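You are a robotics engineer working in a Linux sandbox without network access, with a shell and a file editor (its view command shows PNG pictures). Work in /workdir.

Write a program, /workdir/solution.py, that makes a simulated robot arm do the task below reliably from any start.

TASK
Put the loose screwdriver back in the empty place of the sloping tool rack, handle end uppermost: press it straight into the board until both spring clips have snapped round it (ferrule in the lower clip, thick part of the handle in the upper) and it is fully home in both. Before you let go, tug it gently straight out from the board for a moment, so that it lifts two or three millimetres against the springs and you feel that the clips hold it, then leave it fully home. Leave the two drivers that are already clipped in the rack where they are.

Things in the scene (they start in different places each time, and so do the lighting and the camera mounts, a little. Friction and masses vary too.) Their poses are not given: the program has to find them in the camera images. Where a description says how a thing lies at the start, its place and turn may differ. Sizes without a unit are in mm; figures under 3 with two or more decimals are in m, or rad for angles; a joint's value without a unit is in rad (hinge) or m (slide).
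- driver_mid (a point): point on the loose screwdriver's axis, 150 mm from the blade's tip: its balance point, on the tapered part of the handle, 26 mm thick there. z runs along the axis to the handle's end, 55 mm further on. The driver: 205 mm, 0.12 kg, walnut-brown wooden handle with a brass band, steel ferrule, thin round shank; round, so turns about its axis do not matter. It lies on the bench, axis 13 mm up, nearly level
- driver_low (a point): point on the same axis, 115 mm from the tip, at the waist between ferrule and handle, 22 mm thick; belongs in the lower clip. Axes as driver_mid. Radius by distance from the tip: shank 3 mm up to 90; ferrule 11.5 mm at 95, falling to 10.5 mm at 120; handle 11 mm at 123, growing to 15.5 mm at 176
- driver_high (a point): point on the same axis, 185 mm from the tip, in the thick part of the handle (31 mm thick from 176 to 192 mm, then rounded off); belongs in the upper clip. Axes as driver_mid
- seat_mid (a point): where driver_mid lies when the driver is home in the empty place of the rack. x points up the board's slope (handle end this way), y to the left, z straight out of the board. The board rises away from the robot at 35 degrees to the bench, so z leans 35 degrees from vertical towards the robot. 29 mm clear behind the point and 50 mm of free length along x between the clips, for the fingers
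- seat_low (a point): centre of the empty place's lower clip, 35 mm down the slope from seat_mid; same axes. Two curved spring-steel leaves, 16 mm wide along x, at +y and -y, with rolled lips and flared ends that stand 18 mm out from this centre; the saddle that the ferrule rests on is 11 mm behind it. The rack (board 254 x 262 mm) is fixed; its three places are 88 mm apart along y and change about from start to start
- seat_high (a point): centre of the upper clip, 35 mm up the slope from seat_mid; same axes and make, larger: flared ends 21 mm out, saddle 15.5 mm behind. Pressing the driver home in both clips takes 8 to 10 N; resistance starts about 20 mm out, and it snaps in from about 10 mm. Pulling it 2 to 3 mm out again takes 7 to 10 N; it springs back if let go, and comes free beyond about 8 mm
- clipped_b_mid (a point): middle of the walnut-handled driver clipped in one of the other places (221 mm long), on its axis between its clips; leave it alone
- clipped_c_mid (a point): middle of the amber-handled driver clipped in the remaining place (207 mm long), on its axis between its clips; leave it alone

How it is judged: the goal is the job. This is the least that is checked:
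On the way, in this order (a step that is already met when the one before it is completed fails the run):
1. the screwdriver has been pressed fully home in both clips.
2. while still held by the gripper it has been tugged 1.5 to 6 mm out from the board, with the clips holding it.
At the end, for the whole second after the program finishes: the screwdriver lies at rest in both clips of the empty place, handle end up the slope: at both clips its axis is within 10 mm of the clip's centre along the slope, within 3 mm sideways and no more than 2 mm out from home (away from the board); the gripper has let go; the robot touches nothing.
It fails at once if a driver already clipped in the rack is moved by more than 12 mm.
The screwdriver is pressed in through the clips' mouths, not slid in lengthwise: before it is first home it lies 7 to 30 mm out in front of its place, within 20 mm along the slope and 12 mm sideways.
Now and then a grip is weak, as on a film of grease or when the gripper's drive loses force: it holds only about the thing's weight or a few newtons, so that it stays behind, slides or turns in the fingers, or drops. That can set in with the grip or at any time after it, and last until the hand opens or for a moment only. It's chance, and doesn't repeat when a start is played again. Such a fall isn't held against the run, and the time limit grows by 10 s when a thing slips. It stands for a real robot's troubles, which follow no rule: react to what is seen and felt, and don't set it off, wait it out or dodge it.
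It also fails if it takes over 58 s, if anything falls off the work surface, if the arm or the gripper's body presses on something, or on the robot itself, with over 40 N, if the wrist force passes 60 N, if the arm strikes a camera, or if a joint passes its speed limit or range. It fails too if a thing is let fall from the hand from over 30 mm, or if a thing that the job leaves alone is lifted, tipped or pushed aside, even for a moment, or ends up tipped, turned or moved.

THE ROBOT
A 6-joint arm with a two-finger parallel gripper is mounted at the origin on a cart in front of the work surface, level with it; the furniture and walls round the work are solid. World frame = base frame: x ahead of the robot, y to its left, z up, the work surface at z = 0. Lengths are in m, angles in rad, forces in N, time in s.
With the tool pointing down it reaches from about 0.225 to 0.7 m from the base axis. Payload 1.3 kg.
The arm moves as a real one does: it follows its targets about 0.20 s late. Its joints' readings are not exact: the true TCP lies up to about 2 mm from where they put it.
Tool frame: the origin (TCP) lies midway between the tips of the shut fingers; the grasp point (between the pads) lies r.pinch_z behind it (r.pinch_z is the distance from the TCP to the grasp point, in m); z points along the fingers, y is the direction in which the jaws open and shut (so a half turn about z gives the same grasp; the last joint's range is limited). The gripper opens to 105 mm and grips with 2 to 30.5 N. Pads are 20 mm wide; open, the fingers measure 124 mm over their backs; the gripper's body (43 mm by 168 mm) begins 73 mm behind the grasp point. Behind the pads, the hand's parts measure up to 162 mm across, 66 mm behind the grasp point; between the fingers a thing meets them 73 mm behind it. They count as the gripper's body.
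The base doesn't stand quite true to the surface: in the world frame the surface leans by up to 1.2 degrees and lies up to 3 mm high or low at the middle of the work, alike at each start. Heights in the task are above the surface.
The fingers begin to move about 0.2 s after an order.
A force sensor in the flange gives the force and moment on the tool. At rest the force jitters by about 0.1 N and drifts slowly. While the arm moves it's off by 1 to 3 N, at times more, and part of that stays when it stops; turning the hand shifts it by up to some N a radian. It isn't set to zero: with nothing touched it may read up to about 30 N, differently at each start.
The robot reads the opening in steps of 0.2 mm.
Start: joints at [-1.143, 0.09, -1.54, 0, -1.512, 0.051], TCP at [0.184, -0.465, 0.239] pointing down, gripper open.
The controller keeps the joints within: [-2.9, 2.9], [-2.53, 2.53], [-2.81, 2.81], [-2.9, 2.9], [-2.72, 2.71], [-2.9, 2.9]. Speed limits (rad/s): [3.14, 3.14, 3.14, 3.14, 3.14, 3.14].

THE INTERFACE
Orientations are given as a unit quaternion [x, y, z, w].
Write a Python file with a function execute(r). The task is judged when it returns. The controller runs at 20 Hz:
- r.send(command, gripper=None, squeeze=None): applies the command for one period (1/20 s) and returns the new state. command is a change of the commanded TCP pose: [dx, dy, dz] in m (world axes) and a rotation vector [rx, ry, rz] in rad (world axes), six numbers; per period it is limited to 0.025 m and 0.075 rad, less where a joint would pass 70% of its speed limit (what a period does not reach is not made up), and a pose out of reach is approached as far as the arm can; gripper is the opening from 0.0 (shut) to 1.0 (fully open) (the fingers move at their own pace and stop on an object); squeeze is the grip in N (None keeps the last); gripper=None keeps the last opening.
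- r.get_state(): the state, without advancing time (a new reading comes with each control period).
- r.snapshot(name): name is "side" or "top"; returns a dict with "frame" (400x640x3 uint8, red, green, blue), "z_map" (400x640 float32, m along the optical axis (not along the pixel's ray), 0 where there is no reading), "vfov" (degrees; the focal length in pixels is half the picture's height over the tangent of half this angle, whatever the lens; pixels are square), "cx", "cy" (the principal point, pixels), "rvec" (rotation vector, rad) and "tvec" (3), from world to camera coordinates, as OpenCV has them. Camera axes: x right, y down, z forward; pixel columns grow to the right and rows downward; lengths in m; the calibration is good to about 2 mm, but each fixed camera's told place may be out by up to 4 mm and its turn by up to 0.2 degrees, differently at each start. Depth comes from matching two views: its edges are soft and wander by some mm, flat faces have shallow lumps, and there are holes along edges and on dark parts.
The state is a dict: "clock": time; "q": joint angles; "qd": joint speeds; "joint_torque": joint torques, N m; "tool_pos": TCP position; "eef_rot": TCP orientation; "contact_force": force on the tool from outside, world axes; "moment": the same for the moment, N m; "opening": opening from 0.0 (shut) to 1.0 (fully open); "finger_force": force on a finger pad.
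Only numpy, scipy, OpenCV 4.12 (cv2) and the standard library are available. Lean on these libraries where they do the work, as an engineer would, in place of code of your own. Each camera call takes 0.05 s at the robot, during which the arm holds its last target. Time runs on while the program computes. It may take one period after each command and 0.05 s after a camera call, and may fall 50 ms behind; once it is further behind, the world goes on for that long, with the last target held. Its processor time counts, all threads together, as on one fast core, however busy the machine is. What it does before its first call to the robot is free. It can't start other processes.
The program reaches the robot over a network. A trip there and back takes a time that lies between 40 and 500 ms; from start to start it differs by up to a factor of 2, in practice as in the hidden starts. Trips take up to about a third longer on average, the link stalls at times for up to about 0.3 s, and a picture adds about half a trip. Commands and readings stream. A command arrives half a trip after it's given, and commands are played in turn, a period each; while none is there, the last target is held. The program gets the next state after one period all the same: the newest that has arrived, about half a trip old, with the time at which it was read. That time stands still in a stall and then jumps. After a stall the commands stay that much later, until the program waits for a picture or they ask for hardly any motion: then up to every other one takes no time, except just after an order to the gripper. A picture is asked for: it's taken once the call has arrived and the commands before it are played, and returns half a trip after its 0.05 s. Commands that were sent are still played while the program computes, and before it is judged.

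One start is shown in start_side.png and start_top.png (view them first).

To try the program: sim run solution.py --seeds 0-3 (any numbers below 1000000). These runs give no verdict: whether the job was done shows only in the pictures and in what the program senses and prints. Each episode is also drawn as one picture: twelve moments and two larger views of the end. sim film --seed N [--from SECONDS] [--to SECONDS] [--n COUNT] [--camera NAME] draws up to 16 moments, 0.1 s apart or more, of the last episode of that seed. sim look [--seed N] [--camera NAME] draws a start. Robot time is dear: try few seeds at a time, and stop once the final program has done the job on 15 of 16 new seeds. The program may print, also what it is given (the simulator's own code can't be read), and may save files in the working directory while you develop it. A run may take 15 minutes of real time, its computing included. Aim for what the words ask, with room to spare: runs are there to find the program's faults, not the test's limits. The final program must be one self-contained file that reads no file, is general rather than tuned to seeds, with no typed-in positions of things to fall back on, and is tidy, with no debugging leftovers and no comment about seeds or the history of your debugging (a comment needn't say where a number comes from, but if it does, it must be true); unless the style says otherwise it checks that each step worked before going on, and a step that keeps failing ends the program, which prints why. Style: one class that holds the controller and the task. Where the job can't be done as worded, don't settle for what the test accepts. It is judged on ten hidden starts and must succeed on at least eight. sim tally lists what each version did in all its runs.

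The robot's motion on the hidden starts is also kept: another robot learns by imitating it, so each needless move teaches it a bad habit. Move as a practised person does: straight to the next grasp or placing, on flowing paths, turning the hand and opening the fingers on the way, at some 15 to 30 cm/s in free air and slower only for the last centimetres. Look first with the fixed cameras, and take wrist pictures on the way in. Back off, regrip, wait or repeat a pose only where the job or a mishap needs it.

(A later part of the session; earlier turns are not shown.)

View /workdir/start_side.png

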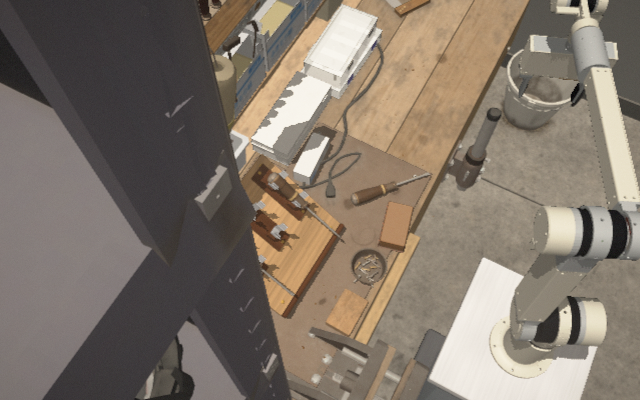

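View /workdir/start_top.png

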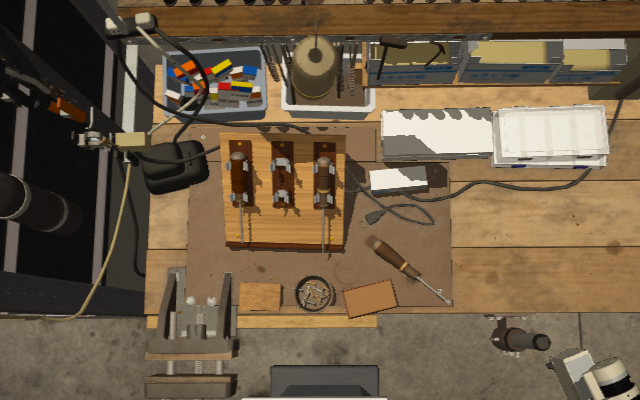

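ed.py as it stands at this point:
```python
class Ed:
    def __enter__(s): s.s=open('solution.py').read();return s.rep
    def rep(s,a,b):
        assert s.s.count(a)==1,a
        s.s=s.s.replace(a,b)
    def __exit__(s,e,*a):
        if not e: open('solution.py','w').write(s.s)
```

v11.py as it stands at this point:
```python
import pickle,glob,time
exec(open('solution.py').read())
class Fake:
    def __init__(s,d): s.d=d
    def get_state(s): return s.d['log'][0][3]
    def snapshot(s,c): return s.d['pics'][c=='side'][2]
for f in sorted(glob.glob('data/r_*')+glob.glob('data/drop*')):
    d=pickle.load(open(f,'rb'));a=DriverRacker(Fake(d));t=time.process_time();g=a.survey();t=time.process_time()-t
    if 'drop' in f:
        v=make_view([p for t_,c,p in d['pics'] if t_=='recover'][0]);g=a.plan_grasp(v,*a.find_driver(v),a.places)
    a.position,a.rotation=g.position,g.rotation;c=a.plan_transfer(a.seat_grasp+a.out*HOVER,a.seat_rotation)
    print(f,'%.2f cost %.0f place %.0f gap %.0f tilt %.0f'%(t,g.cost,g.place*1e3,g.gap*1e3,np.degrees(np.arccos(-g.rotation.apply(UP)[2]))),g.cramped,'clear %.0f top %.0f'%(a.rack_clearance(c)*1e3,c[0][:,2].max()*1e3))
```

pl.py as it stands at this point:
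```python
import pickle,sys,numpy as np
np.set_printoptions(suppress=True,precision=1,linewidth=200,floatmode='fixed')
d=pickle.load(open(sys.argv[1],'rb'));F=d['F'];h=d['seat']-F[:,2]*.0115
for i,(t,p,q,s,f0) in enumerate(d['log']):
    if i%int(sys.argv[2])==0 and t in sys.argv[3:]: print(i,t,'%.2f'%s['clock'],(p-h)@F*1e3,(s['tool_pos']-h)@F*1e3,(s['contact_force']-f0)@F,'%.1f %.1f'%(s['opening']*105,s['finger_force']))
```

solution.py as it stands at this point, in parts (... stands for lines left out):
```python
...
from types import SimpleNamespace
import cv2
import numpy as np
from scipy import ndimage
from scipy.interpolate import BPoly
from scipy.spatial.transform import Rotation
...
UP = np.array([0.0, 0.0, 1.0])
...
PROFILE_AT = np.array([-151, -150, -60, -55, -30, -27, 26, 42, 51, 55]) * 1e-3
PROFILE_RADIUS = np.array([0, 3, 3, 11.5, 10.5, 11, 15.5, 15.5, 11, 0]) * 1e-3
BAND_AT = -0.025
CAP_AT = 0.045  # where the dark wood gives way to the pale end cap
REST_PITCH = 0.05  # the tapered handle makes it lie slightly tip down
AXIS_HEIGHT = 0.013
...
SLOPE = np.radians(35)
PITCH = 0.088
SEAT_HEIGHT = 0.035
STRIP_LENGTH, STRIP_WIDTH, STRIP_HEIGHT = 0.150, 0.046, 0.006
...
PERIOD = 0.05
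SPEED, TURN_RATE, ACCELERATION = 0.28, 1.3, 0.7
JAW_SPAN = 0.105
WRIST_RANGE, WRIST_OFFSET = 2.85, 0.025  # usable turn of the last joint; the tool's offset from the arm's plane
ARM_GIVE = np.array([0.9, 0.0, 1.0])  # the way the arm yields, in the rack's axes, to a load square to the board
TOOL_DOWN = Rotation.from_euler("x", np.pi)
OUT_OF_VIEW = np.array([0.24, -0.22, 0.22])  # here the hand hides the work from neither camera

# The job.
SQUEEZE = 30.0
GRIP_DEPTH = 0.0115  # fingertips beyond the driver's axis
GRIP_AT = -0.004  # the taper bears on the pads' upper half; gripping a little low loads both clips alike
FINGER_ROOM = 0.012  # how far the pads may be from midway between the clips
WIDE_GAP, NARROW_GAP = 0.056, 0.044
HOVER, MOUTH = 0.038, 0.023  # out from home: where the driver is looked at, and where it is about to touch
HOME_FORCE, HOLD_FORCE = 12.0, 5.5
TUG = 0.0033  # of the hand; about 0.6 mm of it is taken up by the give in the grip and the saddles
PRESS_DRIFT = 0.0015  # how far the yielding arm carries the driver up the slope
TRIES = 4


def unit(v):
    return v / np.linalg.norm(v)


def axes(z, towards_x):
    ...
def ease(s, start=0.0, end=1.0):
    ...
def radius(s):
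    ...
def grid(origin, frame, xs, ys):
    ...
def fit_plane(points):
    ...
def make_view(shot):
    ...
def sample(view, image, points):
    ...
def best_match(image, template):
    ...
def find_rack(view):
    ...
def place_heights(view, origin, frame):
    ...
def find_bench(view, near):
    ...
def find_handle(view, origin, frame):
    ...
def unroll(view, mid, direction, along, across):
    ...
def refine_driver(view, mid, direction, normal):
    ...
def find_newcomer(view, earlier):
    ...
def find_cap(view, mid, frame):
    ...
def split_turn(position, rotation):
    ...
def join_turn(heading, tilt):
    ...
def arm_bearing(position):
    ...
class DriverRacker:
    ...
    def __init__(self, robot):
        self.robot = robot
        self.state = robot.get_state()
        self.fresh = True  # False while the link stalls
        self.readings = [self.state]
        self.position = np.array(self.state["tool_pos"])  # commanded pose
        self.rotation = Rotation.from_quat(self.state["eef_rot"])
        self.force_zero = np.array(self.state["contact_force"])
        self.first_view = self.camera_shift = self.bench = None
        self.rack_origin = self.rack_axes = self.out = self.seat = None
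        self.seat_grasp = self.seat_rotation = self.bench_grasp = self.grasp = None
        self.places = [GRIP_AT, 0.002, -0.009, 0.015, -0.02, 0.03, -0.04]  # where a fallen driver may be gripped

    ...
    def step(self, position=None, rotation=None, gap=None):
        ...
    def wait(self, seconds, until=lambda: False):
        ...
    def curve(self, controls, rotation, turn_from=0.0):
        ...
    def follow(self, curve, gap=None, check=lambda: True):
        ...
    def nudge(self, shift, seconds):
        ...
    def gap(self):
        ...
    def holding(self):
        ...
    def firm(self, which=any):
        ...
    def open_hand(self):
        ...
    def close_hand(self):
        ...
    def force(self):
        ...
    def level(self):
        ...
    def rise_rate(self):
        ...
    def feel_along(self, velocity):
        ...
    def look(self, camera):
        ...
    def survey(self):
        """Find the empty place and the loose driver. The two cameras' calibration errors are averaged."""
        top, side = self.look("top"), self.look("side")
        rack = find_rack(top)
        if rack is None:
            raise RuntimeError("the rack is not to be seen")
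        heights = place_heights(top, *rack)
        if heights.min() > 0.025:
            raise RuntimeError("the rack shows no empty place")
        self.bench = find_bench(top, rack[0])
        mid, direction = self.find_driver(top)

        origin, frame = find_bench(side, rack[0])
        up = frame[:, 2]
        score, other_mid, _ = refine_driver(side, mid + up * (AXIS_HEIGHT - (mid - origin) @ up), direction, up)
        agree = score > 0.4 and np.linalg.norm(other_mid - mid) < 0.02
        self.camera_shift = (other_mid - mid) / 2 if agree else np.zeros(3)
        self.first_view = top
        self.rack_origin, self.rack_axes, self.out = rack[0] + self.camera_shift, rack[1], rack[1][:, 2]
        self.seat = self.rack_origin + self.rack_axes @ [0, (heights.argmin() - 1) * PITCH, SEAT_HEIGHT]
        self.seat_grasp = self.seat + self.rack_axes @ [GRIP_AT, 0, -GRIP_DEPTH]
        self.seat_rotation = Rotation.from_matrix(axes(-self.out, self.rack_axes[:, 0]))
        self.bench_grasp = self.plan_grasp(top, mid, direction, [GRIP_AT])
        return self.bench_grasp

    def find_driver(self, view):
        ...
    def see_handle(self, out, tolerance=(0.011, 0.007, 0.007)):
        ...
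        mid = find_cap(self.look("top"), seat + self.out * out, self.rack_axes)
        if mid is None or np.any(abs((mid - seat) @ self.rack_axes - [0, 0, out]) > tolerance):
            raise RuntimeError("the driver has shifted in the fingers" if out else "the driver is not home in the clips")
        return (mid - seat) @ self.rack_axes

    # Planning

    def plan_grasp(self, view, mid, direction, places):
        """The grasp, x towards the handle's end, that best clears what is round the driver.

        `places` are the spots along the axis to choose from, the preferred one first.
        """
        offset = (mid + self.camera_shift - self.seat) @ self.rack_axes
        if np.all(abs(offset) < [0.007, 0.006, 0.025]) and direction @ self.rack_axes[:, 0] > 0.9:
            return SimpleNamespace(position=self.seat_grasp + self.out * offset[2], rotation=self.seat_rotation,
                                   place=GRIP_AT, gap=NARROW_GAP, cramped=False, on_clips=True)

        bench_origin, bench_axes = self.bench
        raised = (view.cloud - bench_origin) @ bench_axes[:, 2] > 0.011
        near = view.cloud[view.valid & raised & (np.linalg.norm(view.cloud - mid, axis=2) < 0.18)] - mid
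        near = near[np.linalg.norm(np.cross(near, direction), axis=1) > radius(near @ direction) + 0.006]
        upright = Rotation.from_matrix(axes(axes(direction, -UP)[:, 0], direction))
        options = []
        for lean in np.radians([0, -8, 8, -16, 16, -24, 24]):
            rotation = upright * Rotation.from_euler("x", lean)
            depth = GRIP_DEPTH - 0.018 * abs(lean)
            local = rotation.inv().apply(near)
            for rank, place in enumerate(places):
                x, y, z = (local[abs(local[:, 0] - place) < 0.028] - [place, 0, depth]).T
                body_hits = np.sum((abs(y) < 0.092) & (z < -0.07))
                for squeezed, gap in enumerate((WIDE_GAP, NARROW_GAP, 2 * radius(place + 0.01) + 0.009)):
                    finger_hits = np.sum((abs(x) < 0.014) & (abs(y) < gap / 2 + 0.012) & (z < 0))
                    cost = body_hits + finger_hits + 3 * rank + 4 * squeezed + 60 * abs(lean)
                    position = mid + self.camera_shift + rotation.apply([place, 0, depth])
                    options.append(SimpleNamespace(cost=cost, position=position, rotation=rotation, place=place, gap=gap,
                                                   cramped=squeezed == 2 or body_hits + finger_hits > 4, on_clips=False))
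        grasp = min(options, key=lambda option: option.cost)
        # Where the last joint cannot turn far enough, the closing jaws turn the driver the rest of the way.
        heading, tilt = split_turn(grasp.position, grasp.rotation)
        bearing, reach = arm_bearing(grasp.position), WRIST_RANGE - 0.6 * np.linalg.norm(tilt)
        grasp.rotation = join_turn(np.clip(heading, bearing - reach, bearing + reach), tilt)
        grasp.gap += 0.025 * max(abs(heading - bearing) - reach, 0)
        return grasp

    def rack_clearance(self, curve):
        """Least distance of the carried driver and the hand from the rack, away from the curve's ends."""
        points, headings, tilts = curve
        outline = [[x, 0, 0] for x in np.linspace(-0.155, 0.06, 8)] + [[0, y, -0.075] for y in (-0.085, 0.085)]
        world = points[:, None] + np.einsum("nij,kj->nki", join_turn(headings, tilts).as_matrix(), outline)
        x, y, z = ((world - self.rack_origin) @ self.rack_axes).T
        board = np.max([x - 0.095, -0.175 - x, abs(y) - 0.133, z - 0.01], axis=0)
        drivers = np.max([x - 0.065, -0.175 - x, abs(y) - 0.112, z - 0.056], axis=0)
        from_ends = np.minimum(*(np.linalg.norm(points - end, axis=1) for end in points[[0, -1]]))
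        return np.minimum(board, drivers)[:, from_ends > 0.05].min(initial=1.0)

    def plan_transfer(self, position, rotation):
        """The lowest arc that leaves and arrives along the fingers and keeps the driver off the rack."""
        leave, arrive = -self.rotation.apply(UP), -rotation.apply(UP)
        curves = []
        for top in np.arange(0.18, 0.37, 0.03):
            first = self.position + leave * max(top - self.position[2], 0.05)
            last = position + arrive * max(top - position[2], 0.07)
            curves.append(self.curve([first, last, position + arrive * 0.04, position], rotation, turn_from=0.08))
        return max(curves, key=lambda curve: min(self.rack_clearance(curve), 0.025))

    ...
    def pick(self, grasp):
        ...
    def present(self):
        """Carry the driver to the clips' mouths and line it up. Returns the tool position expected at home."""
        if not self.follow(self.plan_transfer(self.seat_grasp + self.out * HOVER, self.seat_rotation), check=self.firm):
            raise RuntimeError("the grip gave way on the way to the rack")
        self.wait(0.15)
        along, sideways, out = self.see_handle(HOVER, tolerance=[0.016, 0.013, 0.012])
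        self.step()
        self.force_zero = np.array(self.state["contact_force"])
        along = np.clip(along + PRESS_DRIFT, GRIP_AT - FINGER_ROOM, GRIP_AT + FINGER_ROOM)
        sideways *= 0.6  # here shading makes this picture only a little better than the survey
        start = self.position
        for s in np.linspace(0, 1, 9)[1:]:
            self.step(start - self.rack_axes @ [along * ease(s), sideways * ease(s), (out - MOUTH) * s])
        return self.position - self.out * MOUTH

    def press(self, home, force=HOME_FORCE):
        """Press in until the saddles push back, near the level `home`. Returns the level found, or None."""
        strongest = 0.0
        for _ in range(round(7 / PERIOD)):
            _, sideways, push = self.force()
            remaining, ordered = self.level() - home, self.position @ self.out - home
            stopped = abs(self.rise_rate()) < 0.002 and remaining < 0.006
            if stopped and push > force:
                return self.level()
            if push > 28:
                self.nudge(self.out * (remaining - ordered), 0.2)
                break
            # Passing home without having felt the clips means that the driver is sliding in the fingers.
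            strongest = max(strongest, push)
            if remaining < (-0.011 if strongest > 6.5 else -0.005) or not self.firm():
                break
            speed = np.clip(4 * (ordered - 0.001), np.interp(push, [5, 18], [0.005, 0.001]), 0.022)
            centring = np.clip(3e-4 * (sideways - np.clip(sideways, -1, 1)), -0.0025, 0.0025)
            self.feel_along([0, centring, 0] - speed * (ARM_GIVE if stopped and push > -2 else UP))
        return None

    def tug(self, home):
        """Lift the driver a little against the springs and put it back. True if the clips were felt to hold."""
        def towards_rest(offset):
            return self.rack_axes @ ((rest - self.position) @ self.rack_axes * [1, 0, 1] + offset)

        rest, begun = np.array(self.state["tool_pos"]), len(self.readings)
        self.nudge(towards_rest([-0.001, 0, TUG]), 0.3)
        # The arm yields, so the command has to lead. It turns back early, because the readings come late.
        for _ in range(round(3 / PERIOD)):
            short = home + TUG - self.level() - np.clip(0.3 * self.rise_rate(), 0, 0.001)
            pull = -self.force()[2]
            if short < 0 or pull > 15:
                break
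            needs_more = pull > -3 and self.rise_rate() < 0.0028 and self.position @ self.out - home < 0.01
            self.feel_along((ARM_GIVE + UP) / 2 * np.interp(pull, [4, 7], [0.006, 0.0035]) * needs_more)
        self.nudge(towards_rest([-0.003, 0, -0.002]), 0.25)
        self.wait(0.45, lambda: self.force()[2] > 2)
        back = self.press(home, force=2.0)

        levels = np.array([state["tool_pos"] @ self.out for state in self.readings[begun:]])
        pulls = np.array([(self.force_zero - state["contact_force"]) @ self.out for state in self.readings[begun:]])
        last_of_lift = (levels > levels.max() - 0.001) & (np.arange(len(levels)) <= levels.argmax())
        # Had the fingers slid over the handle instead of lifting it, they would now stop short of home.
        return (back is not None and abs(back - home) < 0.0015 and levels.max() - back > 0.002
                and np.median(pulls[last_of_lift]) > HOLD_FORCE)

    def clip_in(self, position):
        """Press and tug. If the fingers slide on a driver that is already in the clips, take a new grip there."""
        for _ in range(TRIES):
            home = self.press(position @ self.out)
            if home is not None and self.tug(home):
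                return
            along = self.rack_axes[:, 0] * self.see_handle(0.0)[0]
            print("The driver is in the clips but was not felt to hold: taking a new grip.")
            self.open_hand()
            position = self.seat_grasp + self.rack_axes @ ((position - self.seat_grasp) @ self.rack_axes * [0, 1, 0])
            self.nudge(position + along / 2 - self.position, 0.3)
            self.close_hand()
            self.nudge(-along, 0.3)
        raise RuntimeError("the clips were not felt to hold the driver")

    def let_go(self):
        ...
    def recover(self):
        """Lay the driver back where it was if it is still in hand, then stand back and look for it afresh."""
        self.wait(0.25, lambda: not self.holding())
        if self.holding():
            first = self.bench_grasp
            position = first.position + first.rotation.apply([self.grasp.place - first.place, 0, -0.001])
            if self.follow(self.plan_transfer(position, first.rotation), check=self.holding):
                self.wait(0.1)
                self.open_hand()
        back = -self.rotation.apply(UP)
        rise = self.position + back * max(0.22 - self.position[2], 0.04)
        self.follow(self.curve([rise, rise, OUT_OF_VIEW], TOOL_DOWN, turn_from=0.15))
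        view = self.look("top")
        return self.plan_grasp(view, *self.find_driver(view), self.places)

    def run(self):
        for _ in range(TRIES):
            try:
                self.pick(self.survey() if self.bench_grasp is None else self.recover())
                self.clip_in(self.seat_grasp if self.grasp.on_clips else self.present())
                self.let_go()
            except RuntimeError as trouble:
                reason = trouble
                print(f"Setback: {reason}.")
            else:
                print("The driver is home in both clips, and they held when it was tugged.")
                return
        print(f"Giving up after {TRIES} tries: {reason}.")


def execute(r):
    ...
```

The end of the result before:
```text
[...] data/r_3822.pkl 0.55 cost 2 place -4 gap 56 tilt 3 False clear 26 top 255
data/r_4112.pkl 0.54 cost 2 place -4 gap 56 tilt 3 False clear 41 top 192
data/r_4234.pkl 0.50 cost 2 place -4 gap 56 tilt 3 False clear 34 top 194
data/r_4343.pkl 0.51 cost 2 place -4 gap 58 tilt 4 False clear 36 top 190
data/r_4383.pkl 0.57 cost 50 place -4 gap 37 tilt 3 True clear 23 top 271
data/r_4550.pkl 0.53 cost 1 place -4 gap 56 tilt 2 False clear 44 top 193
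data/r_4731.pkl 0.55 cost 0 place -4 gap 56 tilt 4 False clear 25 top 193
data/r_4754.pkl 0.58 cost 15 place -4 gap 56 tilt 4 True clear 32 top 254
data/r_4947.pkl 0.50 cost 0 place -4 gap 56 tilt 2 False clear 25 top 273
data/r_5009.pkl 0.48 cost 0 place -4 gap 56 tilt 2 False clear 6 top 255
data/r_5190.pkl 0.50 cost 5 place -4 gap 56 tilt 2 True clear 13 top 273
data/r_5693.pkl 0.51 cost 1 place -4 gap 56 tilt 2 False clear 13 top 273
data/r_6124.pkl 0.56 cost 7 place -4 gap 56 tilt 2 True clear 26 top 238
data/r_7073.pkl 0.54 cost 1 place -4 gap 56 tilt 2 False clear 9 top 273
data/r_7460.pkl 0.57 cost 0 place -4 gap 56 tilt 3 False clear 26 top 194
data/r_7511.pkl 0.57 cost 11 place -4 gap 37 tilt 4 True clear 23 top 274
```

```bash
cd /workdir; python3 - <<'E'
from ed import Ed
with Ed() as rep:
    rep("def plan_grasp(self, view, mid, direction, places):","def plan_grasp(self, view, mid, direction, fallen):")
    rep("        `places` are the spots along the axis to choose from, the preferred one first.\n","        A fallen driver may have rolled up against low things, and may have to be gripped off centre.\n")
    rep("bench_axes[:, 2] > 0.011","bench_axes[:, 2] > (0.011 if fallen else 0.032)")
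    rep("enumerate(places)","enumerate(self.places if fallen else [GRIP_AT])")
    rep("direction, [GRIP_AT])","direction, fallen=False)")
    rep("self.find_driver(view), self.places)","self.find_driver(view), fallen=True)")
    rep("cramped=squeezed == 2 or body_hits + finger_hits > 4","cramped=cost >= 4")
    rep("""        curves = []
        for top in np.arange(0.18, 0.37, 0.03):
            first = self.position + leave * max(top - self.position[2], 0.05)
            last = position + arrive * max(top - position[2], 0.07)
            curves.append(self.curve([first, last, position + arrive * 0.04, position], rotation, turn_from=0.08))
        return max(curves, key=lambda curve: min(self.rack_clearance(curve), 0.025))
""","""        tried = []
        for top in (0.18, 0.21, 0.25, 0.3):
            first = self.position + leave * max(top - self.position[2], 0.05)
            last = position + arrive * max(top - position[2], 0.07)
            for rise, descent in ((1, 1), (2, 1), (1, 2), (3, 1), (1, 3)):
                controls = [first] * rise + [last] * descent + [position + arrive * 0.04, position]
                curve = self.curve(controls, rotation, turn_from=0.04)
                clearance = self.rack_clearance(curve)
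                if clearance > 0.022:
                    return curve
                tried.append((clearance, curve))
        return max(tried, key=lambda option: option[0])[1]
""")
    rep("drivers = np.max([x - 0.065, -0.175 - x, abs(y) - 0.112, z - 0.056], axis=0)","handles = np.max([x - 0.065, -0.06 - x, abs(y) - 0.112, z - 0.056], axis=0)\n        shanks = np.max([x, -0.175 - x, abs(y) - 0.092, z - 0.039], axis=0)")
    rep("np.minimum(board, drivers)[:","np.min([board, handles, shanks], axis=0)[:")
s=open('v11.py').read()+"""    a.position,a.rotation=a.seat_grasp,a.seat_rotation;t=time.process_time();c=a.plan_transfer(a.bench_grasp.position,a.bench_grasp.rotation);print('      back clear %.0f top %.0f t %.3f'%(a.rack_clearance(c)*1e3,c[0][:,2].max()*1e3,time.process_time()-t))\n"""
open('v11.py','w').write(s)
E
OMP_NUM_THREADS=1 python3 v11.py | paste - -
```

```text
data/drop13.pkl 0.57 cost 7 place -4 gap 44 tilt 2 True clear 18 top 265	      back clear 23 top 258 t 0.019
data/drop15.pkl 0.57 cost 28 place -40 gap 56 tilt 3 True clear 23 top 197	      back clear 22 top 247 t 0.015
data/r_3547.pkl 0.57 cost 0 place -4 gap 56 tilt 4 False clear 34 top 190	      back clear 21 top 275 t 0.018
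data/r_3675.pkl 0.57 cost 0 place -4 gap 56 tilt 4 False clear 26 top 200	      back clear 23 top 258 t 0.017
data/r_3691.pkl 0.54 cost 2 place -4 gap 56 tilt 3 False clear 48 top 191	      back clear 23 top 275 t 0.022
data/r_3822.pkl 0.58 cost 0 place -4 gap 56 tilt 3 False clear 32 top 197	      back clear 19 top 275 t 0.020
data/r_4112.pkl 0.55 cost 0 place -4 gap 56 tilt 3 False clear 42 top 192	      back clear 23 top 246 t 0.013
data/r_4234.pkl 0.57 cost 0 place -4 gap 56 tilt 3 False clear 35 top 194	      back clear 22 top 247 t 0.017
data/r_4343.pkl 0.54 cost 1 place -4 gap 58 tilt 4 False clear 37 top 190	      back clear 21 top 275 t 0.019
data/r_4383.pkl 0.55 cost 0 place -4 gap 56 tilt 3 False clear 28 top 193	      back clear 20 top 275 t 0.015
data/r_4550.pkl 0.54 cost 0 place -4 gap 56 tilt 2 False clear 44 top 193	      back clear 22 top 247 t 0.019
data/r_4731.pkl 0.54 cost 0 place -4 gap 56 tilt 4 False clear 25 top 193	      back clear 22 top 246 t 0.016
data/r_4754.pkl 0.54 cost 1 place -4 gap 56 tilt 4 False clear 26 top 207	      back clear 19 top 257 t 0.019
data/r_4947.pkl 0.55 cost 0 place -4 gap 56 tilt 2 False clear 33 top 193	      back clear 22 top 247 t 0.017
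data/r_5009.pkl 0.55 cost 0 place -4 gap 56 tilt 2 False clear 25 top 196	      back clear 20 top 276 t 0.017
data/r_5190.pkl 0.57 cost 2 place -4 gap 56 tilt 2 False clear 16 top 279	      back clear 16 top 276 t 0.021
data/r_5693.pkl 0.55 cost 0 place -4 gap 56 tilt 2 False clear 18 top 280	      back clear 18 top 276 t 0.019
data/r_6124.pkl 0.57 cost 3 place -4 gap 56 tilt 2 False clear 29 top 196	      back clear 22 top 247 t 0.016
data/r_7073.pkl 0.54 cost 1 place -4 gap 56 tilt 2 False clear 15 top 279	      back clear 15 top 275 t 0.015
data/r_7460.pkl 0.56 cost 0 place -4 gap 56 tilt 3 False clear 27 top 194	      back clear 22 top 247 t 0.018
data/r_7511.pkl 0.56 cost 0 place -4 gap 56 tilt 4 False clear 22 top 199	      back clear 18 top 276 t 0.020
```

```bash
cd /workdir; python3 - <<'E'
from ed import Ed
with Ed() as rep:
    rep("        tried = []\n","        curves = []\n")
    rep("""                curve = self.curve(controls, rotation, turn_from=0.04)
                clearance = self.rack_clearance(curve)
                if clearance > 0.022:
                    return curve
                tried.append((clearance, curve))
        return max(tried, key=lambda option: option[0])[1]
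""","""                curves.append(self.curve(controls, rotation, turn_from=0.04))
        clearances = np.array([self.rack_clearance(curve) for curve in curves])
        return curves[np.argmax(clearances >= min(0.022, clearances.max() - 0.004))]
""")
    rep("from_ends > 0.05]","from_ends > 0.06]")
E
OMP_NUM_THREADS=1 python3 v11.py | paste - - | cut -c1-16,52-
cat solution.py dev.part inj.part > inj.py; cat >> inj.py <<'E'
PLAN={'3547':('none',0,9999,'grease'),'5009':('press',0,9999,'grease'),'4112':('press',6,6,'drop'),'4234':('present',20,6,'drop'),'3691':('press',12,9999,'drive'),'3675':('present',-70,6,'drop')}
E
sim run inj.py --seeds 13-18
```

```text
data/drop13.pkl True clear 20 top 198	      back clear 26 top 212 t 0.018
data/drop15.pkl 3 True clear 24 top 194	      back clear 23 top 189 t 0.015
data/r_3547.pkl False clear 34 top 190	      back clear 24 top 188 t 0.015
data/r_3675.pkl False clear 26 top 200	      back clear 26 top 212 t 0.019
data/r_3691.pkl False clear 48 top 191	      back clear 23 top 182 t 0.016
data/r_3822.pkl False clear 32 top 197	      back clear 23 top 218 t 0.019
data/r_4112.pkl False clear 42 top 192	      back clear 24 top 189 t 0.019
data/r_4234.pkl False clear 35 top 194	      back clear 23 top 189 t 0.014
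data/r_4343.pkl False clear 37 top 190	      back clear 24 top 188 t 0.017
data/r_4383.pkl False clear 29 top 193	      back clear 25 top 217 t 0.017
data/r_4550.pkl False clear 44 top 193	      back clear 23 top 189 t 0.015
data/r_4731.pkl False clear 25 top 193	      back clear 23 top 189 t 0.020
data/r_4754.pkl False clear 26 top 207	      back clear 26 top 256 t 0.018
data/r_4947.pkl False clear 33 top 193	      back clear 23 top 189 t 0.016
data/r_5009.pkl False clear 25 top 196	      back clear 26 top 257 t 0.018
data/r_5190.pkl False clear 13 top 196	      back clear 15 top 218 t 0.015
data/r_5693.pkl False clear 15 top 196	      back clear 14 top 166 t 0.019
data/r_6124.pkl False clear 23 top 194	      back clear 24 top 211 t 0.019
data/r_7073.pkl False clear 15 top 196	      back clear 14 top 172 t 0.018
data/r_7460.pkl False clear 27 top 194	      back clear 27 top 211 t 0.015
data/r_7511.pkl False clear 22 top 199	      back clear 26 top 257 t 0.019
seed 13: ran (29.69 s, 0.71 s of it while the program computed)
  peaks (forces smoothed over 0.04 s; joint_speed as a share of its limit): {'wrist_N': 14.38, 'joint_speed': 0.52}
  printed:
    pick t=5.2 gap 26.3 q6 -2.12 tilt 4 F [0.5 0.5 0.2] at [ 521.0 -265.6   -0.1] grasp -4 56 False False
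    INJECT present -70 6 drop [548.5  34.2 199.8]
    Setback: the driver has shifted in the fingers.
    pick t=17.4 gap 26.3 q6 2.40 tilt 8 F [-0.4  0.2  0.3] at [412.8 141.7   7.6] grasp -4 56 True False
      seen present [ 5.0 -2.0 36.6]
    press t=23.9 True end [-6.8  1.1  2.1] F [-4.7 -1.7 13.7] snap 8.0 maxFy 3.4 gap 26.3
    tug t=26.8 True lift 3.43 pull 10.6 push 14.8 back 0.27 [ 1.2 -1.4  3.5]
      seen let_go [ 3.0 -0.0 -1.9]
    The driver is home in both clips, and they held when it was tugged.
    data/r_3675.pkl
seed 14: ran (46.38 s, 0.71 s of it while the program computed)
  peaks (forces smoothed over 0.04 s; joint_speed as a share of its limit): {'wrist_N': 19.68, 'joint_speed': 0.34}
  printed:
    pick t=4.2 gap 26.8 q6 -0.73 tilt 3 F [-0.1 -0.1  1.3] at [ 436.0 -267.4   -4.0] grasp -4 56 False False
      seen present [ 3.5 -2.0 37.9]
    INJECT press 12 9999 drive [586.9  -2.9 144.2]
    press t=8.1 False end [-9.5  0.7 11.1] F [1.2 0.5 4.1] snap 9.1 maxFy 1.0 gap 26.1
      seen press [ 0.5 -1.0  0.7]
    The driver is in the clips but was not felt to hold: taking a new grip.
    press t=11.8 True end [-2.8  0.2 -2.5] F [ 0.3  1.9 13.6] snap 0.0 maxFy 1.9 gap 25.6
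    tug t=13.1 False lift 3.29 pull -0.6 push 13.1 back 3.26 [-0.3 -0.0  2.2]
      seen tug [ 2.0 -1.0  2.6]
    The driver is in the clips but was not felt to hold: taking a new grip.
    press t=16.8 True end [-3.3  0.3 -3.5] F [ 0.4  1.1 14.6] snap 0.0 maxFy 1.2 gap 25.6
    tug t=18.5 False lift 3.06 pull 1.4 push 14.3 back 1.13 [ 0.7  0.5 10.4]
      seen tug [-0.5 -0.5  2.0]
    The driver is in the clips but was not felt to hold: taking a new grip.
    press t=23.6 True end [-8.2  0.2 -9.9] F [-0.8  0.9 13.6] snap 14.5 maxFy 3.8 gap 25.3
    tug t=25.5 False lift 4.65 pull 7.9 push 20.6 back 0.09 [-0.2 -1.1  7.1]
      seen tug [-7.5 -0.0 -0.7]
    The driver is in the clips but was not felt to hold: taking a new grip.
    Setback: the clips were not felt to hold the driver.
    pick t=35.5 gap 26.8 q6 -0.71 tilt 3 F [ 0.4 -0.9  2.0] at [ 434.8 -281.4   -4.1] grasp -4 56 False False
      seen present [-1.0 -2.0 37.9]
    press t=41.0 True end [-1.7  0.4  1.1] F [-2.7  0.9 12.3] snap 7.4 maxFy 1.7 gap 25.8
    tug t=43.5 True lift 3.07 pull 8.9 push 16.1 back 0.18 [0.7 0.5 4.1]
      seen let_go [ 4.5 -0.5  0.6]
    The driver is home in both clips, and they held when it was tugged.
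    data/r_3691.pkl
seed 15: ran (23.8 s, 0.73 s of it while the program computed)
  peaks (forces smoothed over 0.04 s; joint_speed as a share of its limit): {'wrist_N': 15.45, 'joint_speed': 0.45}
  printed:
    pick t=4.7 gap 26.3 q6 -1.54 tilt 3 F [-0.2 -0.9  1.2] at [ 432.8 -211.3   -0.0] grasp -4 56 False False
    INJECT present 20 6 drop [ 458.0 -156.6  116.5]
    Setback: the grip gave way on the way to the rack.
    pick t=13.3 gap 27.0 q6 -0.60 tilt 10 F [-0.2 -0.1 -0.3] at [445.0 -80.4   9.3] grasp 2 56 True False
      seen present [-5.5 -1.5 39.7]
    press t=18.3 True end [ 0.7  0.7 -0.2] F [-4.2  2.6 12.8] snap 7.1 maxFy 3.6 gap 27.0
    tug t=21.0 True lift 3.26 pull 13.3 push 15.1 back 0.16 [0.8 0.7 2.3]
      seen let_go [-1.0 -0.5 -1.5]
    The driver is home in both clips, and they held when it was tugged.
    data/r_4234.pkl
seed 16: ran (47.83 s, 0.69 s of it while the program computed)
  peaks (forces smoothed over 0.04 s; joint_speed as a share of its limit): {'wrist_N': 19.76, 'joint_speed': 0.42}
  printed:
    pick t=3.8 gap 27.5 q6 0.96 tilt 2 F [ 1.6 -0.1  0.9] at [ 462.5 -234.4   -2.3] grasp -4 56 False False
      seen present [-5.5 -6.6 35.9]
    INJECT press 0 9999 grease [585.4 115.7 162.9]
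    press t=10.5 False end [ 1.1  4.1 -2.9] F [1.0 1.7 4.9] snap 5.1 maxFy 3.4 gap 26.5
      seen press [ 3.5 -1.5  3.0]
    The driver is in the clips but was not felt to hold: taking a new grip.
    press t=13.9 False end [-8.2  3.9 -5.3] F [1.0 1.3 1.5] snap 1.3 maxFy 3.0 gap 25.1
      seen press [ 2.0 -1.5  2.5]
    The driver is in the clips but was not felt to hold: taking a new grip.
    press t=17.6 True end [-3.7  4.3 -3.5] F [-0.2 -0.2 15.0] snap 0.0 maxFy 2.1 gap 25.3
    tug t=18.8 False lift 3.28 pull -0.3 push 15.1 back 3.26 [-0.7  2.3  2.1]
      seen tug [ 1.0 -1.5  1.1]
    The driver is in the clips but was not felt to hold: taking a new grip.
    press t=22.8 True end [-2.8  4.7 -4.6] F [-0.3 -0.6 13.7] snap 1.7 maxFy 2.2 gap 24.9
    tug t=24.5 False lift 3.20 pull 0.8 push 13.3 back 1.22 [0.7 0.3 9.3]
      seen tug [ 4.5 -1.5  2.9]
    The driver is in the clips but was not felt to hold: taking a new grip.
    Setback: the clips were not felt to hold the driver.
    pick t=36.5 gap 27.7 q6 0.98 tilt 2 F [-0.2  0.1  0.2] at [ 452.3 -238.0   -2.1] grasp -4 56 False False
      seen present [-6.5 -5.1 37.3]
    press t=42.0 True end [1.1 3.6 3.4] F [-4.1  4.5 13.9] snap 9.8 maxFy 5.4 gap 27.7
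    tug t=44.6 True lift 3.23 pull 11.0 push 20.0 back 0.11 [-3.4  4.4 10.2]
      seen let_go [-0.5 -0.5 -0.9]
    The driver is home in both clips, and they held when it was tugged.
    data/r_5009.pkl
seed 17: ran (46.58 s, 0.57 s of it while the program computed)
  peaks (forces smoothed over 0.04 s; joint_speed as a share of its limit): {'wrist_N': 25.61, 'joint_speed': 0.41}
  printed:
    pick t=4.6 gap 26.1 q6 -1.31 tilt 3 F [-1.2 -0.5  0.9] at [ 473.9 -262.0   -1.8] grasp -4 56 False False
      seen present [ 4.0 -5.0 41.7]
    INJECT press 6 6 drop [574.0 -20.3 150.1]
    press t=8.6 False end [-10.9   3.1   9.4] F [ 0.8 -0.3  1.2] snap 9.1 maxFy 3.5 gap 38.1
      seen press [2.0 1.0 2.7]
    The driver is in the clips but was not felt to hold: taking a new grip.
    press t=12.3 True end [-1.7  4.2 -1.4] F [-1.1  3.6 13.7] snap 0.0 maxFy 5.9 gap 26.1
    tug t=14.2 False lift 3.12 pull 1.7 push 13.4 back 0.49 [-1.5  2.9  8.8]
      seen tug [5.5 0.5 3.9]
    The driver is in the clips but was not felt to hold: taking a new grip.
    press t=18.5 True end [-5.3  3.8 -4.4] F [ 0.0  4.7 13.4] snap 6.5 maxFy 6.2 gap 24.9
    tug t=19.6 False lift 3.30 pull -0.9 push 13.2 back 3.30 [-1.2  3.0  2.3]
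      seen tug [5.5 1.0 4.9]
    The driver is in the clips but was not felt to hold: taking a new grip.
    press t=23.4 True end [-4.1  3.4 -2.4] F [-0.5  6.1 12.2] snap 0.0 maxFy 7.2 gap 25.1
    tug t=25.6 False lift 3.35 pull 0.8 push 13.6 back 1.20 [-0.3  4.1  5.9]
      seen tug [2.5 0.0 3.5]
    The driver is in the clips but was not felt to hold: taking a new grip.
    Setback: the clips were not felt to hold the driver.
    pick t=36.4 gap 25.6 q6 -1.23 tilt 3 F [-1.7 -0.1  0.4] at [ 487.5 -289.5   -2.3] grasp -4 56 False False
      seen present [ 4.0 -4.0 39.4]
    press t=41.0 True end [-11.5   4.2   3.7] F [-5.9  6.7 19.7] snap 11.2 maxFy 7.2 gap 25.6
    tug t=43.6 True lift 2.49 pull 17.4 push 25.2 back 0.25 [-4.4  3.7 10.3]
      seen let_go [-5.0  0.5  0.4]
    The driver is home in both clips, and they held when it was tugged.
    data/r_4112.pkl
seed 18: ran (15.72 s, 0.37 s of it while the program computed)
  peaks (forces smoothed over 0.04 s; joint_speed as a share of its limit): {'wrist_N': 17.22, 'joint_speed': 0.52}
  printed:
    pick t=5.2 gap 26.8 q6 -1.80 tilt 4 F [ 0.1 -0.3  0.7] at [ 474.9 -213.1   -4.9] grasp -4 56 False False
      seen present [-2.0  0.5 38.9]
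    press t=10.7 True end [-0.8 -0.9  1.7] F [-2.6 -1.7 12.4] snap 7.3 maxFy 2.1 gap 26.8
    tug t=12.6 True lift 4.42 pull 8.7 push 14.9 back 0.19 [ 0.0 -1.1  4.1]
      seen let_go [ 1.0  0.5 -2.9]
    The driver is home in both clips, and they held when it was tugged.
    data/r_3547.pkl
seed 13 drawn, picture: /workdir/pics/film_49_13.png
seed 14 drawn, picture: /workdir/pics/film_49_14.png
seed 15 drawn, picture: /workdir/pics/film_49_15.png
seed 16 drawn, picture: /workdir/pics/film_49_16.png
seed 17 drawn, picture: /workdir/pics/film_49_17.png
seed 18 drawn, picture: /workdir/pics/film_49_18.png
6 run
```

```bash
cd /workdir; python3 pl.py data/r_4112.pkl 2 press tug | tail -42; echo;  python3 pl.py data/r_3691.pkl 3 press tug | awk '$3>20.3 && $3<25.6'; echo; python3 pl.py data/r_3547.pkl 2 tug
```

```text
498 tug 27.43 [-4.0  3.0 -0.0] [-2.7  3.3  0.3] [-0.2  3.4  0.1] 25.3 30.0
500 tug 27.54 [-5.1  3.0 -0.0] [-2.6  3.3  0.4] [-0.2  3.2 -0.6] 25.3 30.0
726 press 39.64 [-9.5  2.4 21.6] [-3.4  0.4 33.2] [-0.1  0.5 -0.1] 25.6 29.9
728 press 39.74 [-9.5  2.4 19.4] [-3.6  1.2 30.2] [ 0.2  0.1 -0.1] 25.6 29.9
730 press 39.85 [-9.5  2.4 17.2] [-4.9  1.6 27.8] [-0.5  0.9  0.4] 25.6 29.9
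732 press 39.95 [-9.5  2.4 15.0] [-6.1  2.0 25.3] [-0.3  2.0  1.9] 25.6 29.9
734 press 40.05 [-9.5  2.4 12.8] [-6.3  2.6 23.5] [-0.5  3.1  5.7] 25.6 29.9
736 press 40.15 [-9.5  2.5 10.6] [-6.7  3.0 21.3] [0.6 4.5 7.4] 25.6 29.9
738 press 40.25 [-9.5  2.6  8.4] [-7.7  3.2 18.9] [-0.1  5.6 11.2] 25.6 29.9
740 press 40.35 [-9.5  2.7  6.2] [-8.4  3.3 16.5] [1.1 4.7 5.9] 25.6 29.8
742 press 40.44 [-9.5  2.9  4.0] [-8.9  3.4 14.3] [0.8 4.7 6.9] 25.6 29.9
744 press 40.54 [-9.5  3.0  2.4] [-10.2   3.6  11.3] [0.6 5.8 1.5] 25.6 29.9
746 press 40.65 [-9.5  3.1  1.4] [-11.5   3.7   8.3] [-0.3  6.0  4.2] 25.6 29.9
748 press 40.74 [-9.5  3.3  0.7] [-12.2   3.8   5.8] [ 0.7  5.3 -1.1] 25.6 29.9
750 press 40.84 [-9.5  3.4  0.2] [-12.4   4.1   3.9] [-3.2  6.3 12.4] 25.6 30.0
752 press 40.95 [-9.5  3.6 -0.0] [-11.5   4.2   3.7] [-5.9  6.7 19.7] 25.6 30.0
754 tug 41.05 [-10.3   3.6   1.8] [-9.9  4.3  3.6] [-6.7  6.2 22.0] 25.6 30.0
756 tug 41.15 [-11.7   3.6   5.2] [-9.0  4.3  3.5] [-6.4  5.8 23.7] 25.6 30.1
758 tug 41.25 [-12.5   3.6   7.0] [-8.4  4.4  3.5] [-6.7  5.6 25.2] 25.6 30.1
760 tug 41.35 [-12.5   3.6   7.0] [-8.3  4.4  3.5] [-6.8  5.6 24.7] 25.6 30.0
762 tug 41.43 [-12.5   3.6   7.0] [-8.3  4.4  3.6] [-3.6  4.7 14.1] 25.6 30.0
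764 tug 41.55 [-12.5   3.6   7.0] [-9.3  4.3  4.1] [ 2.7  4.5 -2.9] 25.6 29.8
766 tug 41.64 [-12.5   3.6   7.0] [-11.3   4.2   4.4] [ 3.4  5.1 -4.8] 25.6 29.8
768 tug 41.74 [-12.3   3.6   7.3] [-12.8   4.1   4.5] [ 2.9  5.1 -5.0] 25.6 29.8
770 tug 41.84 [-12.1   3.6   7.8] [-13.1   4.1   4.5] [ 3.0  5.5 -5.5] 25.6 29.8
772 tug 41.95 [-11.9   3.6   8.3] [-13.2   4.1   4.5] [ 3.2  5.4 -6.2] 25.6 29.8
774 tug 42.04 [-11.7   3.6   8.7] [-13.4   4.0   4.6] [ 3.2  5.8 -7.1] 25.6 29.8
776 tug 42.15 [-11.6   3.6   9.0] [-13.9   4.0   4.7] [ 2.6  5.6 -6.9] 25.6 29.8
778 tug 42.24 [-11.4   3.6   9.4] [-14.4   3.9   4.8] [ 2.0  5.8 -7.0] 25.6 29.8
780 tug 42.34 [-11.2   3.6   9.7] [-15.0   4.0   4.9] [ 1.7  5.4 -8.4] 25.6 29.8
782 tug 42.44 [-11.1   3.6  10.1] [-15.3   4.0   4.9] [ 2.2  5.7 -7.7] 25.6 30.5
784 tug 42.54 [-10.9   3.6  10.4] [-15.3   4.1   5.0] [  2.9   5.9 -11.0] 25.6 30.3
786 tug 42.65 [-10.8   3.6  10.8] [-15.3   4.1   5.2] [  3.1   5.7 -12.5] 25.6 30.4
788 tug 42.75 [-10.6   3.6  11.1] [-15.3   4.1   5.4] [  3.3   5.9 -13.2] 25.6 30.4
790 tug 42.84 [-10.5   3.6  11.5] [-15.3   4.1   5.6] [  3.2   6.0 -14.1] 25.6 30.3
792 tug 42.95 [-10.3   3.6  11.8] [-15.4   4.1   5.8] [  3.4   5.9 -15.3] 25.6 30.4
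794 tug 43.05 [-11.8   3.6   8.3] [-15.4   4.2   5.9] [  4.3   6.4 -17.4] 25.6 30.6
796 tug 43.13 [-14.0   3.6   2.8] [-15.4   4.2   6.0] [  4.4   6.2 -17.4] 25.6 31.0
798 tug 43.23 [-14.5   3.6   1.7] [-15.4   4.2   6.2] [  4.1   6.0 -15.4] 25.6 30.7
800 tug 43.35 [-14.5   3.6   1.7] [-15.3   4.2   6.1] [ 0.7  5.1 -8.0] 25.6 30.4
802 tug 43.44 [-14.5   3.6   1.7] [-15.0   4.3   4.8] [ 0.4  3.6 -4.4] 25.6 29.9
804 tug 43.54 [-14.5   3.6   1.5] [-14.5   4.3   4.0] [-3.4  4.2  8.5] 25.6 30.0

366 tug 20.35 [-3.8  1.2  0.0] [-4.1  0.8  0.5] [ 0.0 -0.4 -1.5] 25.6 30.0
369 press 20.49 [-4.2  1.2 -0.5] [-4.1  0.8  0.5] [-0.5 -0.4 -1.4] 25.6 30.0
372 press 20.65 [-4.9  1.2 -1.2] [-4.1  0.8  0.5] [-0.2 -0.2 -1.7] 25.6 30.0
375 press 20.80 [-5.6  1.2 -2.0] [-4.1  0.8  0.5] [-0.1 -0.0 -1.5] 25.6 30.0
378 press 20.95 [-6.2  1.2 -2.7] [-3.8  0.7  0.5] [-0.9  0.1 -1.9] 25.6 30.0
381 press 21.10 [-6.9  1.2 -3.5] [-3.0  0.5  0.5] [-0.1  0.1 -1.7] 25.6 30.0
384 press 21.25 [-7.6  1.2 -4.2] [-2.3  0.5  0.5] [-0.1  0.2 -1.1] 25.6 30.0
387 press 21.40 [-8.0  1.2 -5.0] [-2.5  0.5 -0.1] [0.4 0.7 0.7] 25.6 30.0
390 press 21.55 [-8.0  1.2 -5.7] [-2.5  0.3 -0.7] [1.0 1.1 6.1] 25.6 30.0
393 press 21.70 [-8.0  1.2 -6.4] [-2.8  0.3 -1.4] [ 0.9  1.2 11.0] 25.6 30.0
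396 press 21.85 [-8.0  1.2 -6.9] [-2.8  0.2 -1.9] [ 1.0  1.4 12.4] 25.6 30.0
399 press 22.00 [-8.0  1.3 -7.2] [-2.8  0.1 -2.3] [ 0.9  1.8 14.5] 25.6 30.0
402 press 22.15 [-8.0  1.3 -7.6] [-3.0  0.1 -2.9] [ 0.8  1.4 13.5] 25.6 29.8
405 press 22.30 [-8.0  1.3 -7.9] [-3.5  0.1 -3.6] [ 1.3  2.0 11.8] 25.6 29.8
408 press 22.45 [-8.0  1.4 -8.4] [-3.8  0.1 -4.1] [ 1.4  2.3 11.7] 25.6 29.8
411 press 22.60 [-8.0  1.4 -8.9] [-4.2  0.1 -4.7] [ 1.7  2.9 10.7] 25.6 29.8
414 press 22.75 [-8.2  1.5 -9.3] [-4.5  0.1 -5.2] [2.2 3.3 9.0] 25.6 29.9
417 press 22.90 [-8.2  1.6 -9.9] [-4.9 -0.0 -5.9] [ 2.3  3.7 10.1] 25.6 29.9
420 press 23.05 [ -8.2   1.7 -10.4] [-5.5 -0.1 -6.8] [2.6 1.1 1.3] 25.6 30.0
423 press 23.19 [ -8.2   1.8 -11.1] [-6.4 -0.1 -7.8] [2.3 2.5 6.3] 25.3 29.9
426 press 23.35 [ -8.2   1.8 -11.8] [-8.1  0.2 -9.7] [-0.4  1.5  5.8] 25.3 30.1
429 press 23.50 [ -8.3   1.8 -12.5] [-8.2  0.2 -9.9] [-0.5  0.9 10.2] 25.3 30.0
432 tug 23.65 [ -8.7   1.8 -12.3] [-8.2  0.2 -9.9] [-1.4  1.2 15.6] 25.3 29.9
435 tug 23.80 [-9.0  1.8 -8.2] [ -8.1   0.2 -10.0] [-3.1  2.0 20.1] 25.3 29.8
438 tug 23.95 [-9.2  1.8 -6.6] [ -8.1   0.2 -10.0] [-3.4  2.0 20.6] 25.3 29.8
441 tug 24.10 [-9.2  1.8 -6.6] [-8.2  0.2 -9.8] [2.8 0.4 2.3] 25.3 30.0
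444 tug 24.25 [-8.8  1.8 -5.7] [-10.6   0.6  -9.4] [ 2.9 -0.2 -4.5] 25.3 30.1
447 tug 24.40 [-8.8  1.8 -5.7] [-12.1   0.9  -8.5] [ 1.8 -1.3 -7.9] 25.3 30.2
450 tug 24.55 [-8.8  1.8 -5.7] [-12.1   1.0  -7.5] [ 0.2 -2.1 -7.9] 25.3 30.2
453 tug 24.70 [-10.3   1.8  -9.7] [-11.4   1.1  -6.4] [-0.8 -2.0 -6.8] 25.3 30.2
456 tug 24.85 [-11.2   1.8 -11.9] [-9.9  1.0 -5.3] [ 2.0 -1.4 -3.8] 25.3 30.0
459 tug 25.00 [-11.2   1.8 -11.9] [-8.5  0.9 -5.6] [ 0.9 -0.8 -1.0] 25.3 30.0
462 tug 25.15 [-11.2   1.8 -11.9] [-7.4  0.8 -7.5] [ 0.0 -2.2  3.5] 25.3 29.9
465 tug 25.29 [-11.2   1.8 -12.7] [-7.8  0.9 -9.1] [ 1.0 -2.4 -0.9] 25.3 30.1
468 tug 25.45 [-11.2   1.8 -13.4] [-8.2  0.9 -9.8] [ 0.8 -1.7  4.3] 25.3 30.0

188 tug 10.73 [-4.7 -0.5 -1.8] [-0.6 -0.9  1.6] [-2.9 -1.5 12.7] 26.8 30.0
190 tug 10.82 [-3.4 -0.5  1.3] [-0.3 -0.8  1.6] [-2.8 -1.5 13.4] 26.8 30.0
192 tug 10.93 [-2.0 -0.5  4.4] [-0.0 -0.8  1.6] [-2.8 -1.5 14.9] 26.8 30.0
194 tug 11.03 [-1.8 -0.5  5.0] [ 0.3 -0.8  1.6] [-1.9 -1.8 13.3] 26.8 30.0
196 tug 11.13 [-1.8 -0.5  5.0] [ 0.3 -0.8  1.6] [-1.1 -1.3 10.9] 26.8 30.0
198 tug 11.23 [-1.8 -0.5  5.0] [ 0.1 -0.9  1.8] [ 2.8 -0.9  1.2] 26.8 29.8
200 tug 11.32 [-1.5 -0.5  5.6] [-1.5 -1.2  2.1] [ 2.0 -0.4 -4.3] 26.8 29.9
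202 tug 11.43 [-1.5 -0.5  5.6] [-2.2 -1.4  2.6] [ 0.7 -0.1 -6.9] 26.8 29.9
204 tug 11.53 [-1.5 -0.5  5.6] [-2.3 -1.5  3.5] [ 0.5  0.2 -8.2] 26.8 29.9
206 tug 11.63 [-1.5 -0.5  5.6] [-2.2 -1.6  4.2] [ 0.1  0.6 -6.3] 26.8 29.9
208 tug 11.73 [-2.3 -0.5  3.5] [-1.7 -1.6  5.0] [-0.1  0.9 -7.0] 26.8 30.0
210 tug 11.83 [-3.5 -0.5  0.3] [-1.4 -1.6  5.4] [-0.2  1.1 -8.3] 26.8 29.9
212 tug 11.93 [-3.8 -0.5 -0.3] [-1.1 -1.5  5.9] [-1.4  1.6 -5.3] 26.8 30.0
214 tug 12.03 [-3.8 -0.5 -0.3] [-0.8 -1.5  6.1] [-0.6  0.2 -3.9] 26.8 30.0
216 tug 12.13 [-3.8 -0.5 -0.3] [-0.1 -1.3  5.8] [-1.3 -0.7 -3.6] 26.8 30.0
218 tug 12.23 [-3.8 -0.5 -0.3] [ 0.7 -1.1  4.9] [ 0.0 -1.9 -1.7] 26.8 29.9
220 tug 12.32 [-3.8 -0.5 -0.3] [ 0.4 -0.9  3.7] [ 0.9 -1.3 -2.1] 26.8 29.9
222 tug 12.43 [-3.8 -0.5 -0.8] [-0.7 -1.0  2.4] [-0.4 -0.9 -0.4] 26.8 29.9
224 tug 12.53 [-3.8 -0.5 -1.3] [-0.9 -1.0  1.9] [ 0.2 -1.1  2.5] 26.8 29.9
226 tug 12.62 [-3.8 -0.5 -1.8] [-0.9 -1.0  1.9] [ 0.0 -1.1  4.1] 26.8 29.9
```

```bash
cd /workdir; python3 - <<'E'
from ed import Ed
with Ed() as rep:
    rep("PRESS_DRIFT = 0.0015  # how far the yielding arm carries the driver up the slope\n","")
    rep("""        along = np.clip(along + PRESS_DRIFT, GRIP_AT - FINGER_ROOM, GRIP_AT + FINGER_ROOM)
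""","""        fingers = GRIP_AT + along / 2  # the offset stems as much from the grasp as from the hand's position
        along = np.clip(along, fingers - FINGER_ROOM, fingers + FINGER_ROOM)
""")
    rep("FINGER_ROOM = 0.012  # how far the pads may be from midway between the clips","FINGER_ROOM = 0.007  # how far the pads may be aimed from midway between the clips")
    rep("GRIP_AT = -0.004 ","GRIP_AT = -0.0035 ")
    rep("[GRIP_AT, 0.002, -0.009,","[GRIP_AT, 0.002, -0.007,")
    rep("HOME_FORCE, HOLD_FORCE = 12.0, 5.5\n","""HOME_FORCE = 12.0
REPRESS_FORCE = 19.0  # a driver that is in one clip only has to be levered into the other
HOLD_FORCE = 6.0
""")
    rep("def press(self, home, force=HOME_FORCE)","def press(self, home, force)")
    rep("""        for _ in range(TRIES):
            home = self.press(position @ self.out)
            if home is not None and self.tug(home):
                return
""","""        for regrips in range(3):
            home = self.press(position @ self.out, REPRESS_FORCE if regrips or self.grasp.on_clips else HOME_FORCE)
            if home is not None and self.tug(home):
                return
""")
    rep("if push > 28:","if push > 32:")
    rep("np.interp(push, [5, 18], [0.005, 0.001])","np.interp(push - force, [-7, 6], [0.005, 0.001])")
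    rep("(-0.011 if strongest > 6.5 else -0.005)","(-0.013 if strongest > 6.5 or force > HOME_FORCE else -0.005)")
    rep("np.clip(0.3 * self.rise_rate(), 0, 0.001)","np.clip(0.2 * self.rise_rate(), 0, 0.0014)")
    rep("short = home + TUG - self.level() -","short = home + TUG - self.level() -")
    rep("and np.median(pulls[last_of_lift]) > HOLD_FORCE)","and pulls.max() > HOLD_FORCE and np.median(pulls[last_of_lift]) > 0.6 * HOLD_FORCE)")
    rep("TUG = 0.0033","TUG = 0.0031")
E
cat solution.py dev.part inj.part > inj.py; cat >> inj.py <<'E'
PLAN={'5009':('press',0,9999,'grease'),'4112':('press',6,6,'drop'),'3691':('press',12,9999,'drive'),'4234':('present',8,9999,'drive')}
E
sim run inj.py --seeds 14-17 | grep -v drawn
```

```text
seed 14: ran (18.19 s, 0.37 s of it while the program computed)
  peaks (forces smoothed over 0.04 s; joint_speed as a share of its limit): {'wrist_N': 26.58, 'joint_speed': 0.29}
  printed:
    pick t=4.1 gap 27.0 q6 -0.73 tilt 3 F [-0.8  0.1  0.9] at [ 436.5 -267.3   -4.0] grasp -4 56 False False
      seen present [-1.0 -2.0 38.6]
    INJECT press 12 9999 drive [593.3  -2.1 148.4]
    press t=8.0 False end [-1.7  0.6 10.8] F [ 1.2 -0.2  1.3] snap 7.6 maxFy 1.0 gap 27.7
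      seen press [ 3.5 -1.0  3.7]
    The driver is in the clips but was not felt to hold: taking a new grip.
    press t=12.8 True end [-9.4  0.6 -9.3] F [-1.2  1.7 19.8] snap 11.9 maxFy 1.7 gap 25.1
    tug t=15.3 True lift 4.61 pull 10.1 push 27.1 back 0.20 [0.1 2.1 6.9]
      seen let_go [-4.5 -0.5 -0.7]
    The driver is home in both clips, and they held when it was tugged.
    data/r_3691.pkl
seed 15: ran (24.42 s, 0.65 s of it while the program computed)
  peaks (forces smoothed over 0.04 s; joint_speed as a share of its limit): {'wrist_N': 14.03, 'joint_speed': 0.53}
  printed:
    pick t=4.6 gap 26.5 q6 -1.54 tilt 3 F [-0.2  0.4  0.5] at [ 433.1 -210.9    0.0] grasp -4 56 False False
    INJECT present 8 9999 drive [ 430.4 -210.0    3.8]
    Setback: the grip gave way on the way to the rack.
    pick t=13.5 gap 26.1 q6 -1.47 tilt 3 F [-0.2 -0.2  0.8] at [ 444.4 -218.0   -0.3] grasp -4 56 False False
      seen present [ 1.0 -2.0 37.4]
    press t=18.8 True end [-3.3  1.4  2.7] F [-3.7  1.0 12.3] snap 8.6 maxFy 4.1 gap 26.1
    tug t=21.6 True lift 3.39 pull 11.9 push 14.0 back 0.14 [3.7 0.7 2.0]
      seen let_go [ 1.5 -0.0 -2.7]
    The driver is home in both clips, and they held when it was tugged.
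    data/r_4234.pkl
seed 16: ran (25.67 s, 0.39 s of it while the program computed)
  peaks (forces smoothed over 0.04 s; joint_speed as a share of its limit): {'wrist_N': 25.96, 'joint_speed': 0.22}
  printed:
    pick t=3.8 gap 27.5 q6 0.96 tilt 2 F [0.3 0.7 0.2] at [ 462.6 -234.9   -2.3] grasp -4 56 False False
      seen present [-2.5 -7.1 37.7]
    INJECT press 0 9999 grease [586.0 115.7 162.6]
    press t=10.5 False end [ 0.1  4.1 -4.8] F [0.3 2.1 4.3] snap 4.9 maxFy 2.8 gap 26.1
      seen press [ 2.5 -1.5  2.3]
    The driver is in the clips but was not felt to hold: taking a new grip.
    press t=15.1 True end [-8.8  4.7 -9.1] F [-1.4 -1.3 19.0] snap 14.8 maxFy 1.8 gap 25.6
    tug t=17.4 False lift 4.74 pull 9.8 push 26.3 back 0.19 [-3.0  0.6 10.8]
      seen tug [-10.0  -0.5  -1.3]
    The driver is in the clips but was not felt to hold: taking a new grip.
    press t=20.3 True end [4.4 4.9 2.2] F [-5.3 -2.1 19.9] snap 0.0 maxFy 2.1 gap 26.8
    tug t=22.8 True lift 2.99 pull 9.5 push 21.2 back 0.21 [-1.1  1.1  3.3]
      seen let_go [-3.5 -0.5 -2.5]
    The driver is home in both clips, and they held when it was tugged.
    data/r_5009.pkl
seed 17: ran (32.08 s, 0.57 s of it while the program computed)
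  peaks (forces smoothed over 0.04 s; joint_speed as a share of its limit): {'wrist_N': 25.8, 'joint_speed': 0.42}
  printed:
    pick t=4.6 gap 26.3 q6 -1.31 tilt 3 F [-0.8 -0.5  1.1] at [ 474.3 -261.6   -1.8] grasp -4 56 False False
      seen present [ 8.0 -5.5 40.3]
    INJECT press 6 6 drop [571.9 -19.9 149.8]
    press t=8.6 False end [-12.5   3.3  10.7] F [ 1.0 -0.3  1.3] snap 8.6 maxFy 3.2 gap 37.9
      seen press [-6.5  0.5  2.0]
    The driver is in the clips but was not felt to hold: taking a new grip.
    press t=11.2 True end [-3.6  3.1 -0.2] F [-10.8   2.1  19.9] snap 0.0 maxFy 2.1 gap 27.7
    tug t=12.8 False lift 3.62 pull 0.3 push 23.9 back 0.26 [-1.0  1.6  6.6]
    Setback: the driver is not home in the clips.
    pick t=21.9 gap 25.8 q6 -1.35 tilt 3 F [ 0.1 -0.2  0.7] at [ 463.3 -292.7   -2.3] grasp -4 56 False False
      seen present [ 4.0 -5.0 39.7]
    press t=26.4 True end [-7.0  4.7  3.6] F [-5.2  6.2 17.9] snap 10.4 maxFy 6.5 gap 25.8
    tug t=29.0 True lift 3.07 pull 10.7 push 20.5 back 0.30 [-2.2  5.5  3.8]
      seen let_go [1.0 1.0 2.9]
    The driver is home in both clips, and they held when it was tugged.
    data/r_4112.pkl
4 run
```

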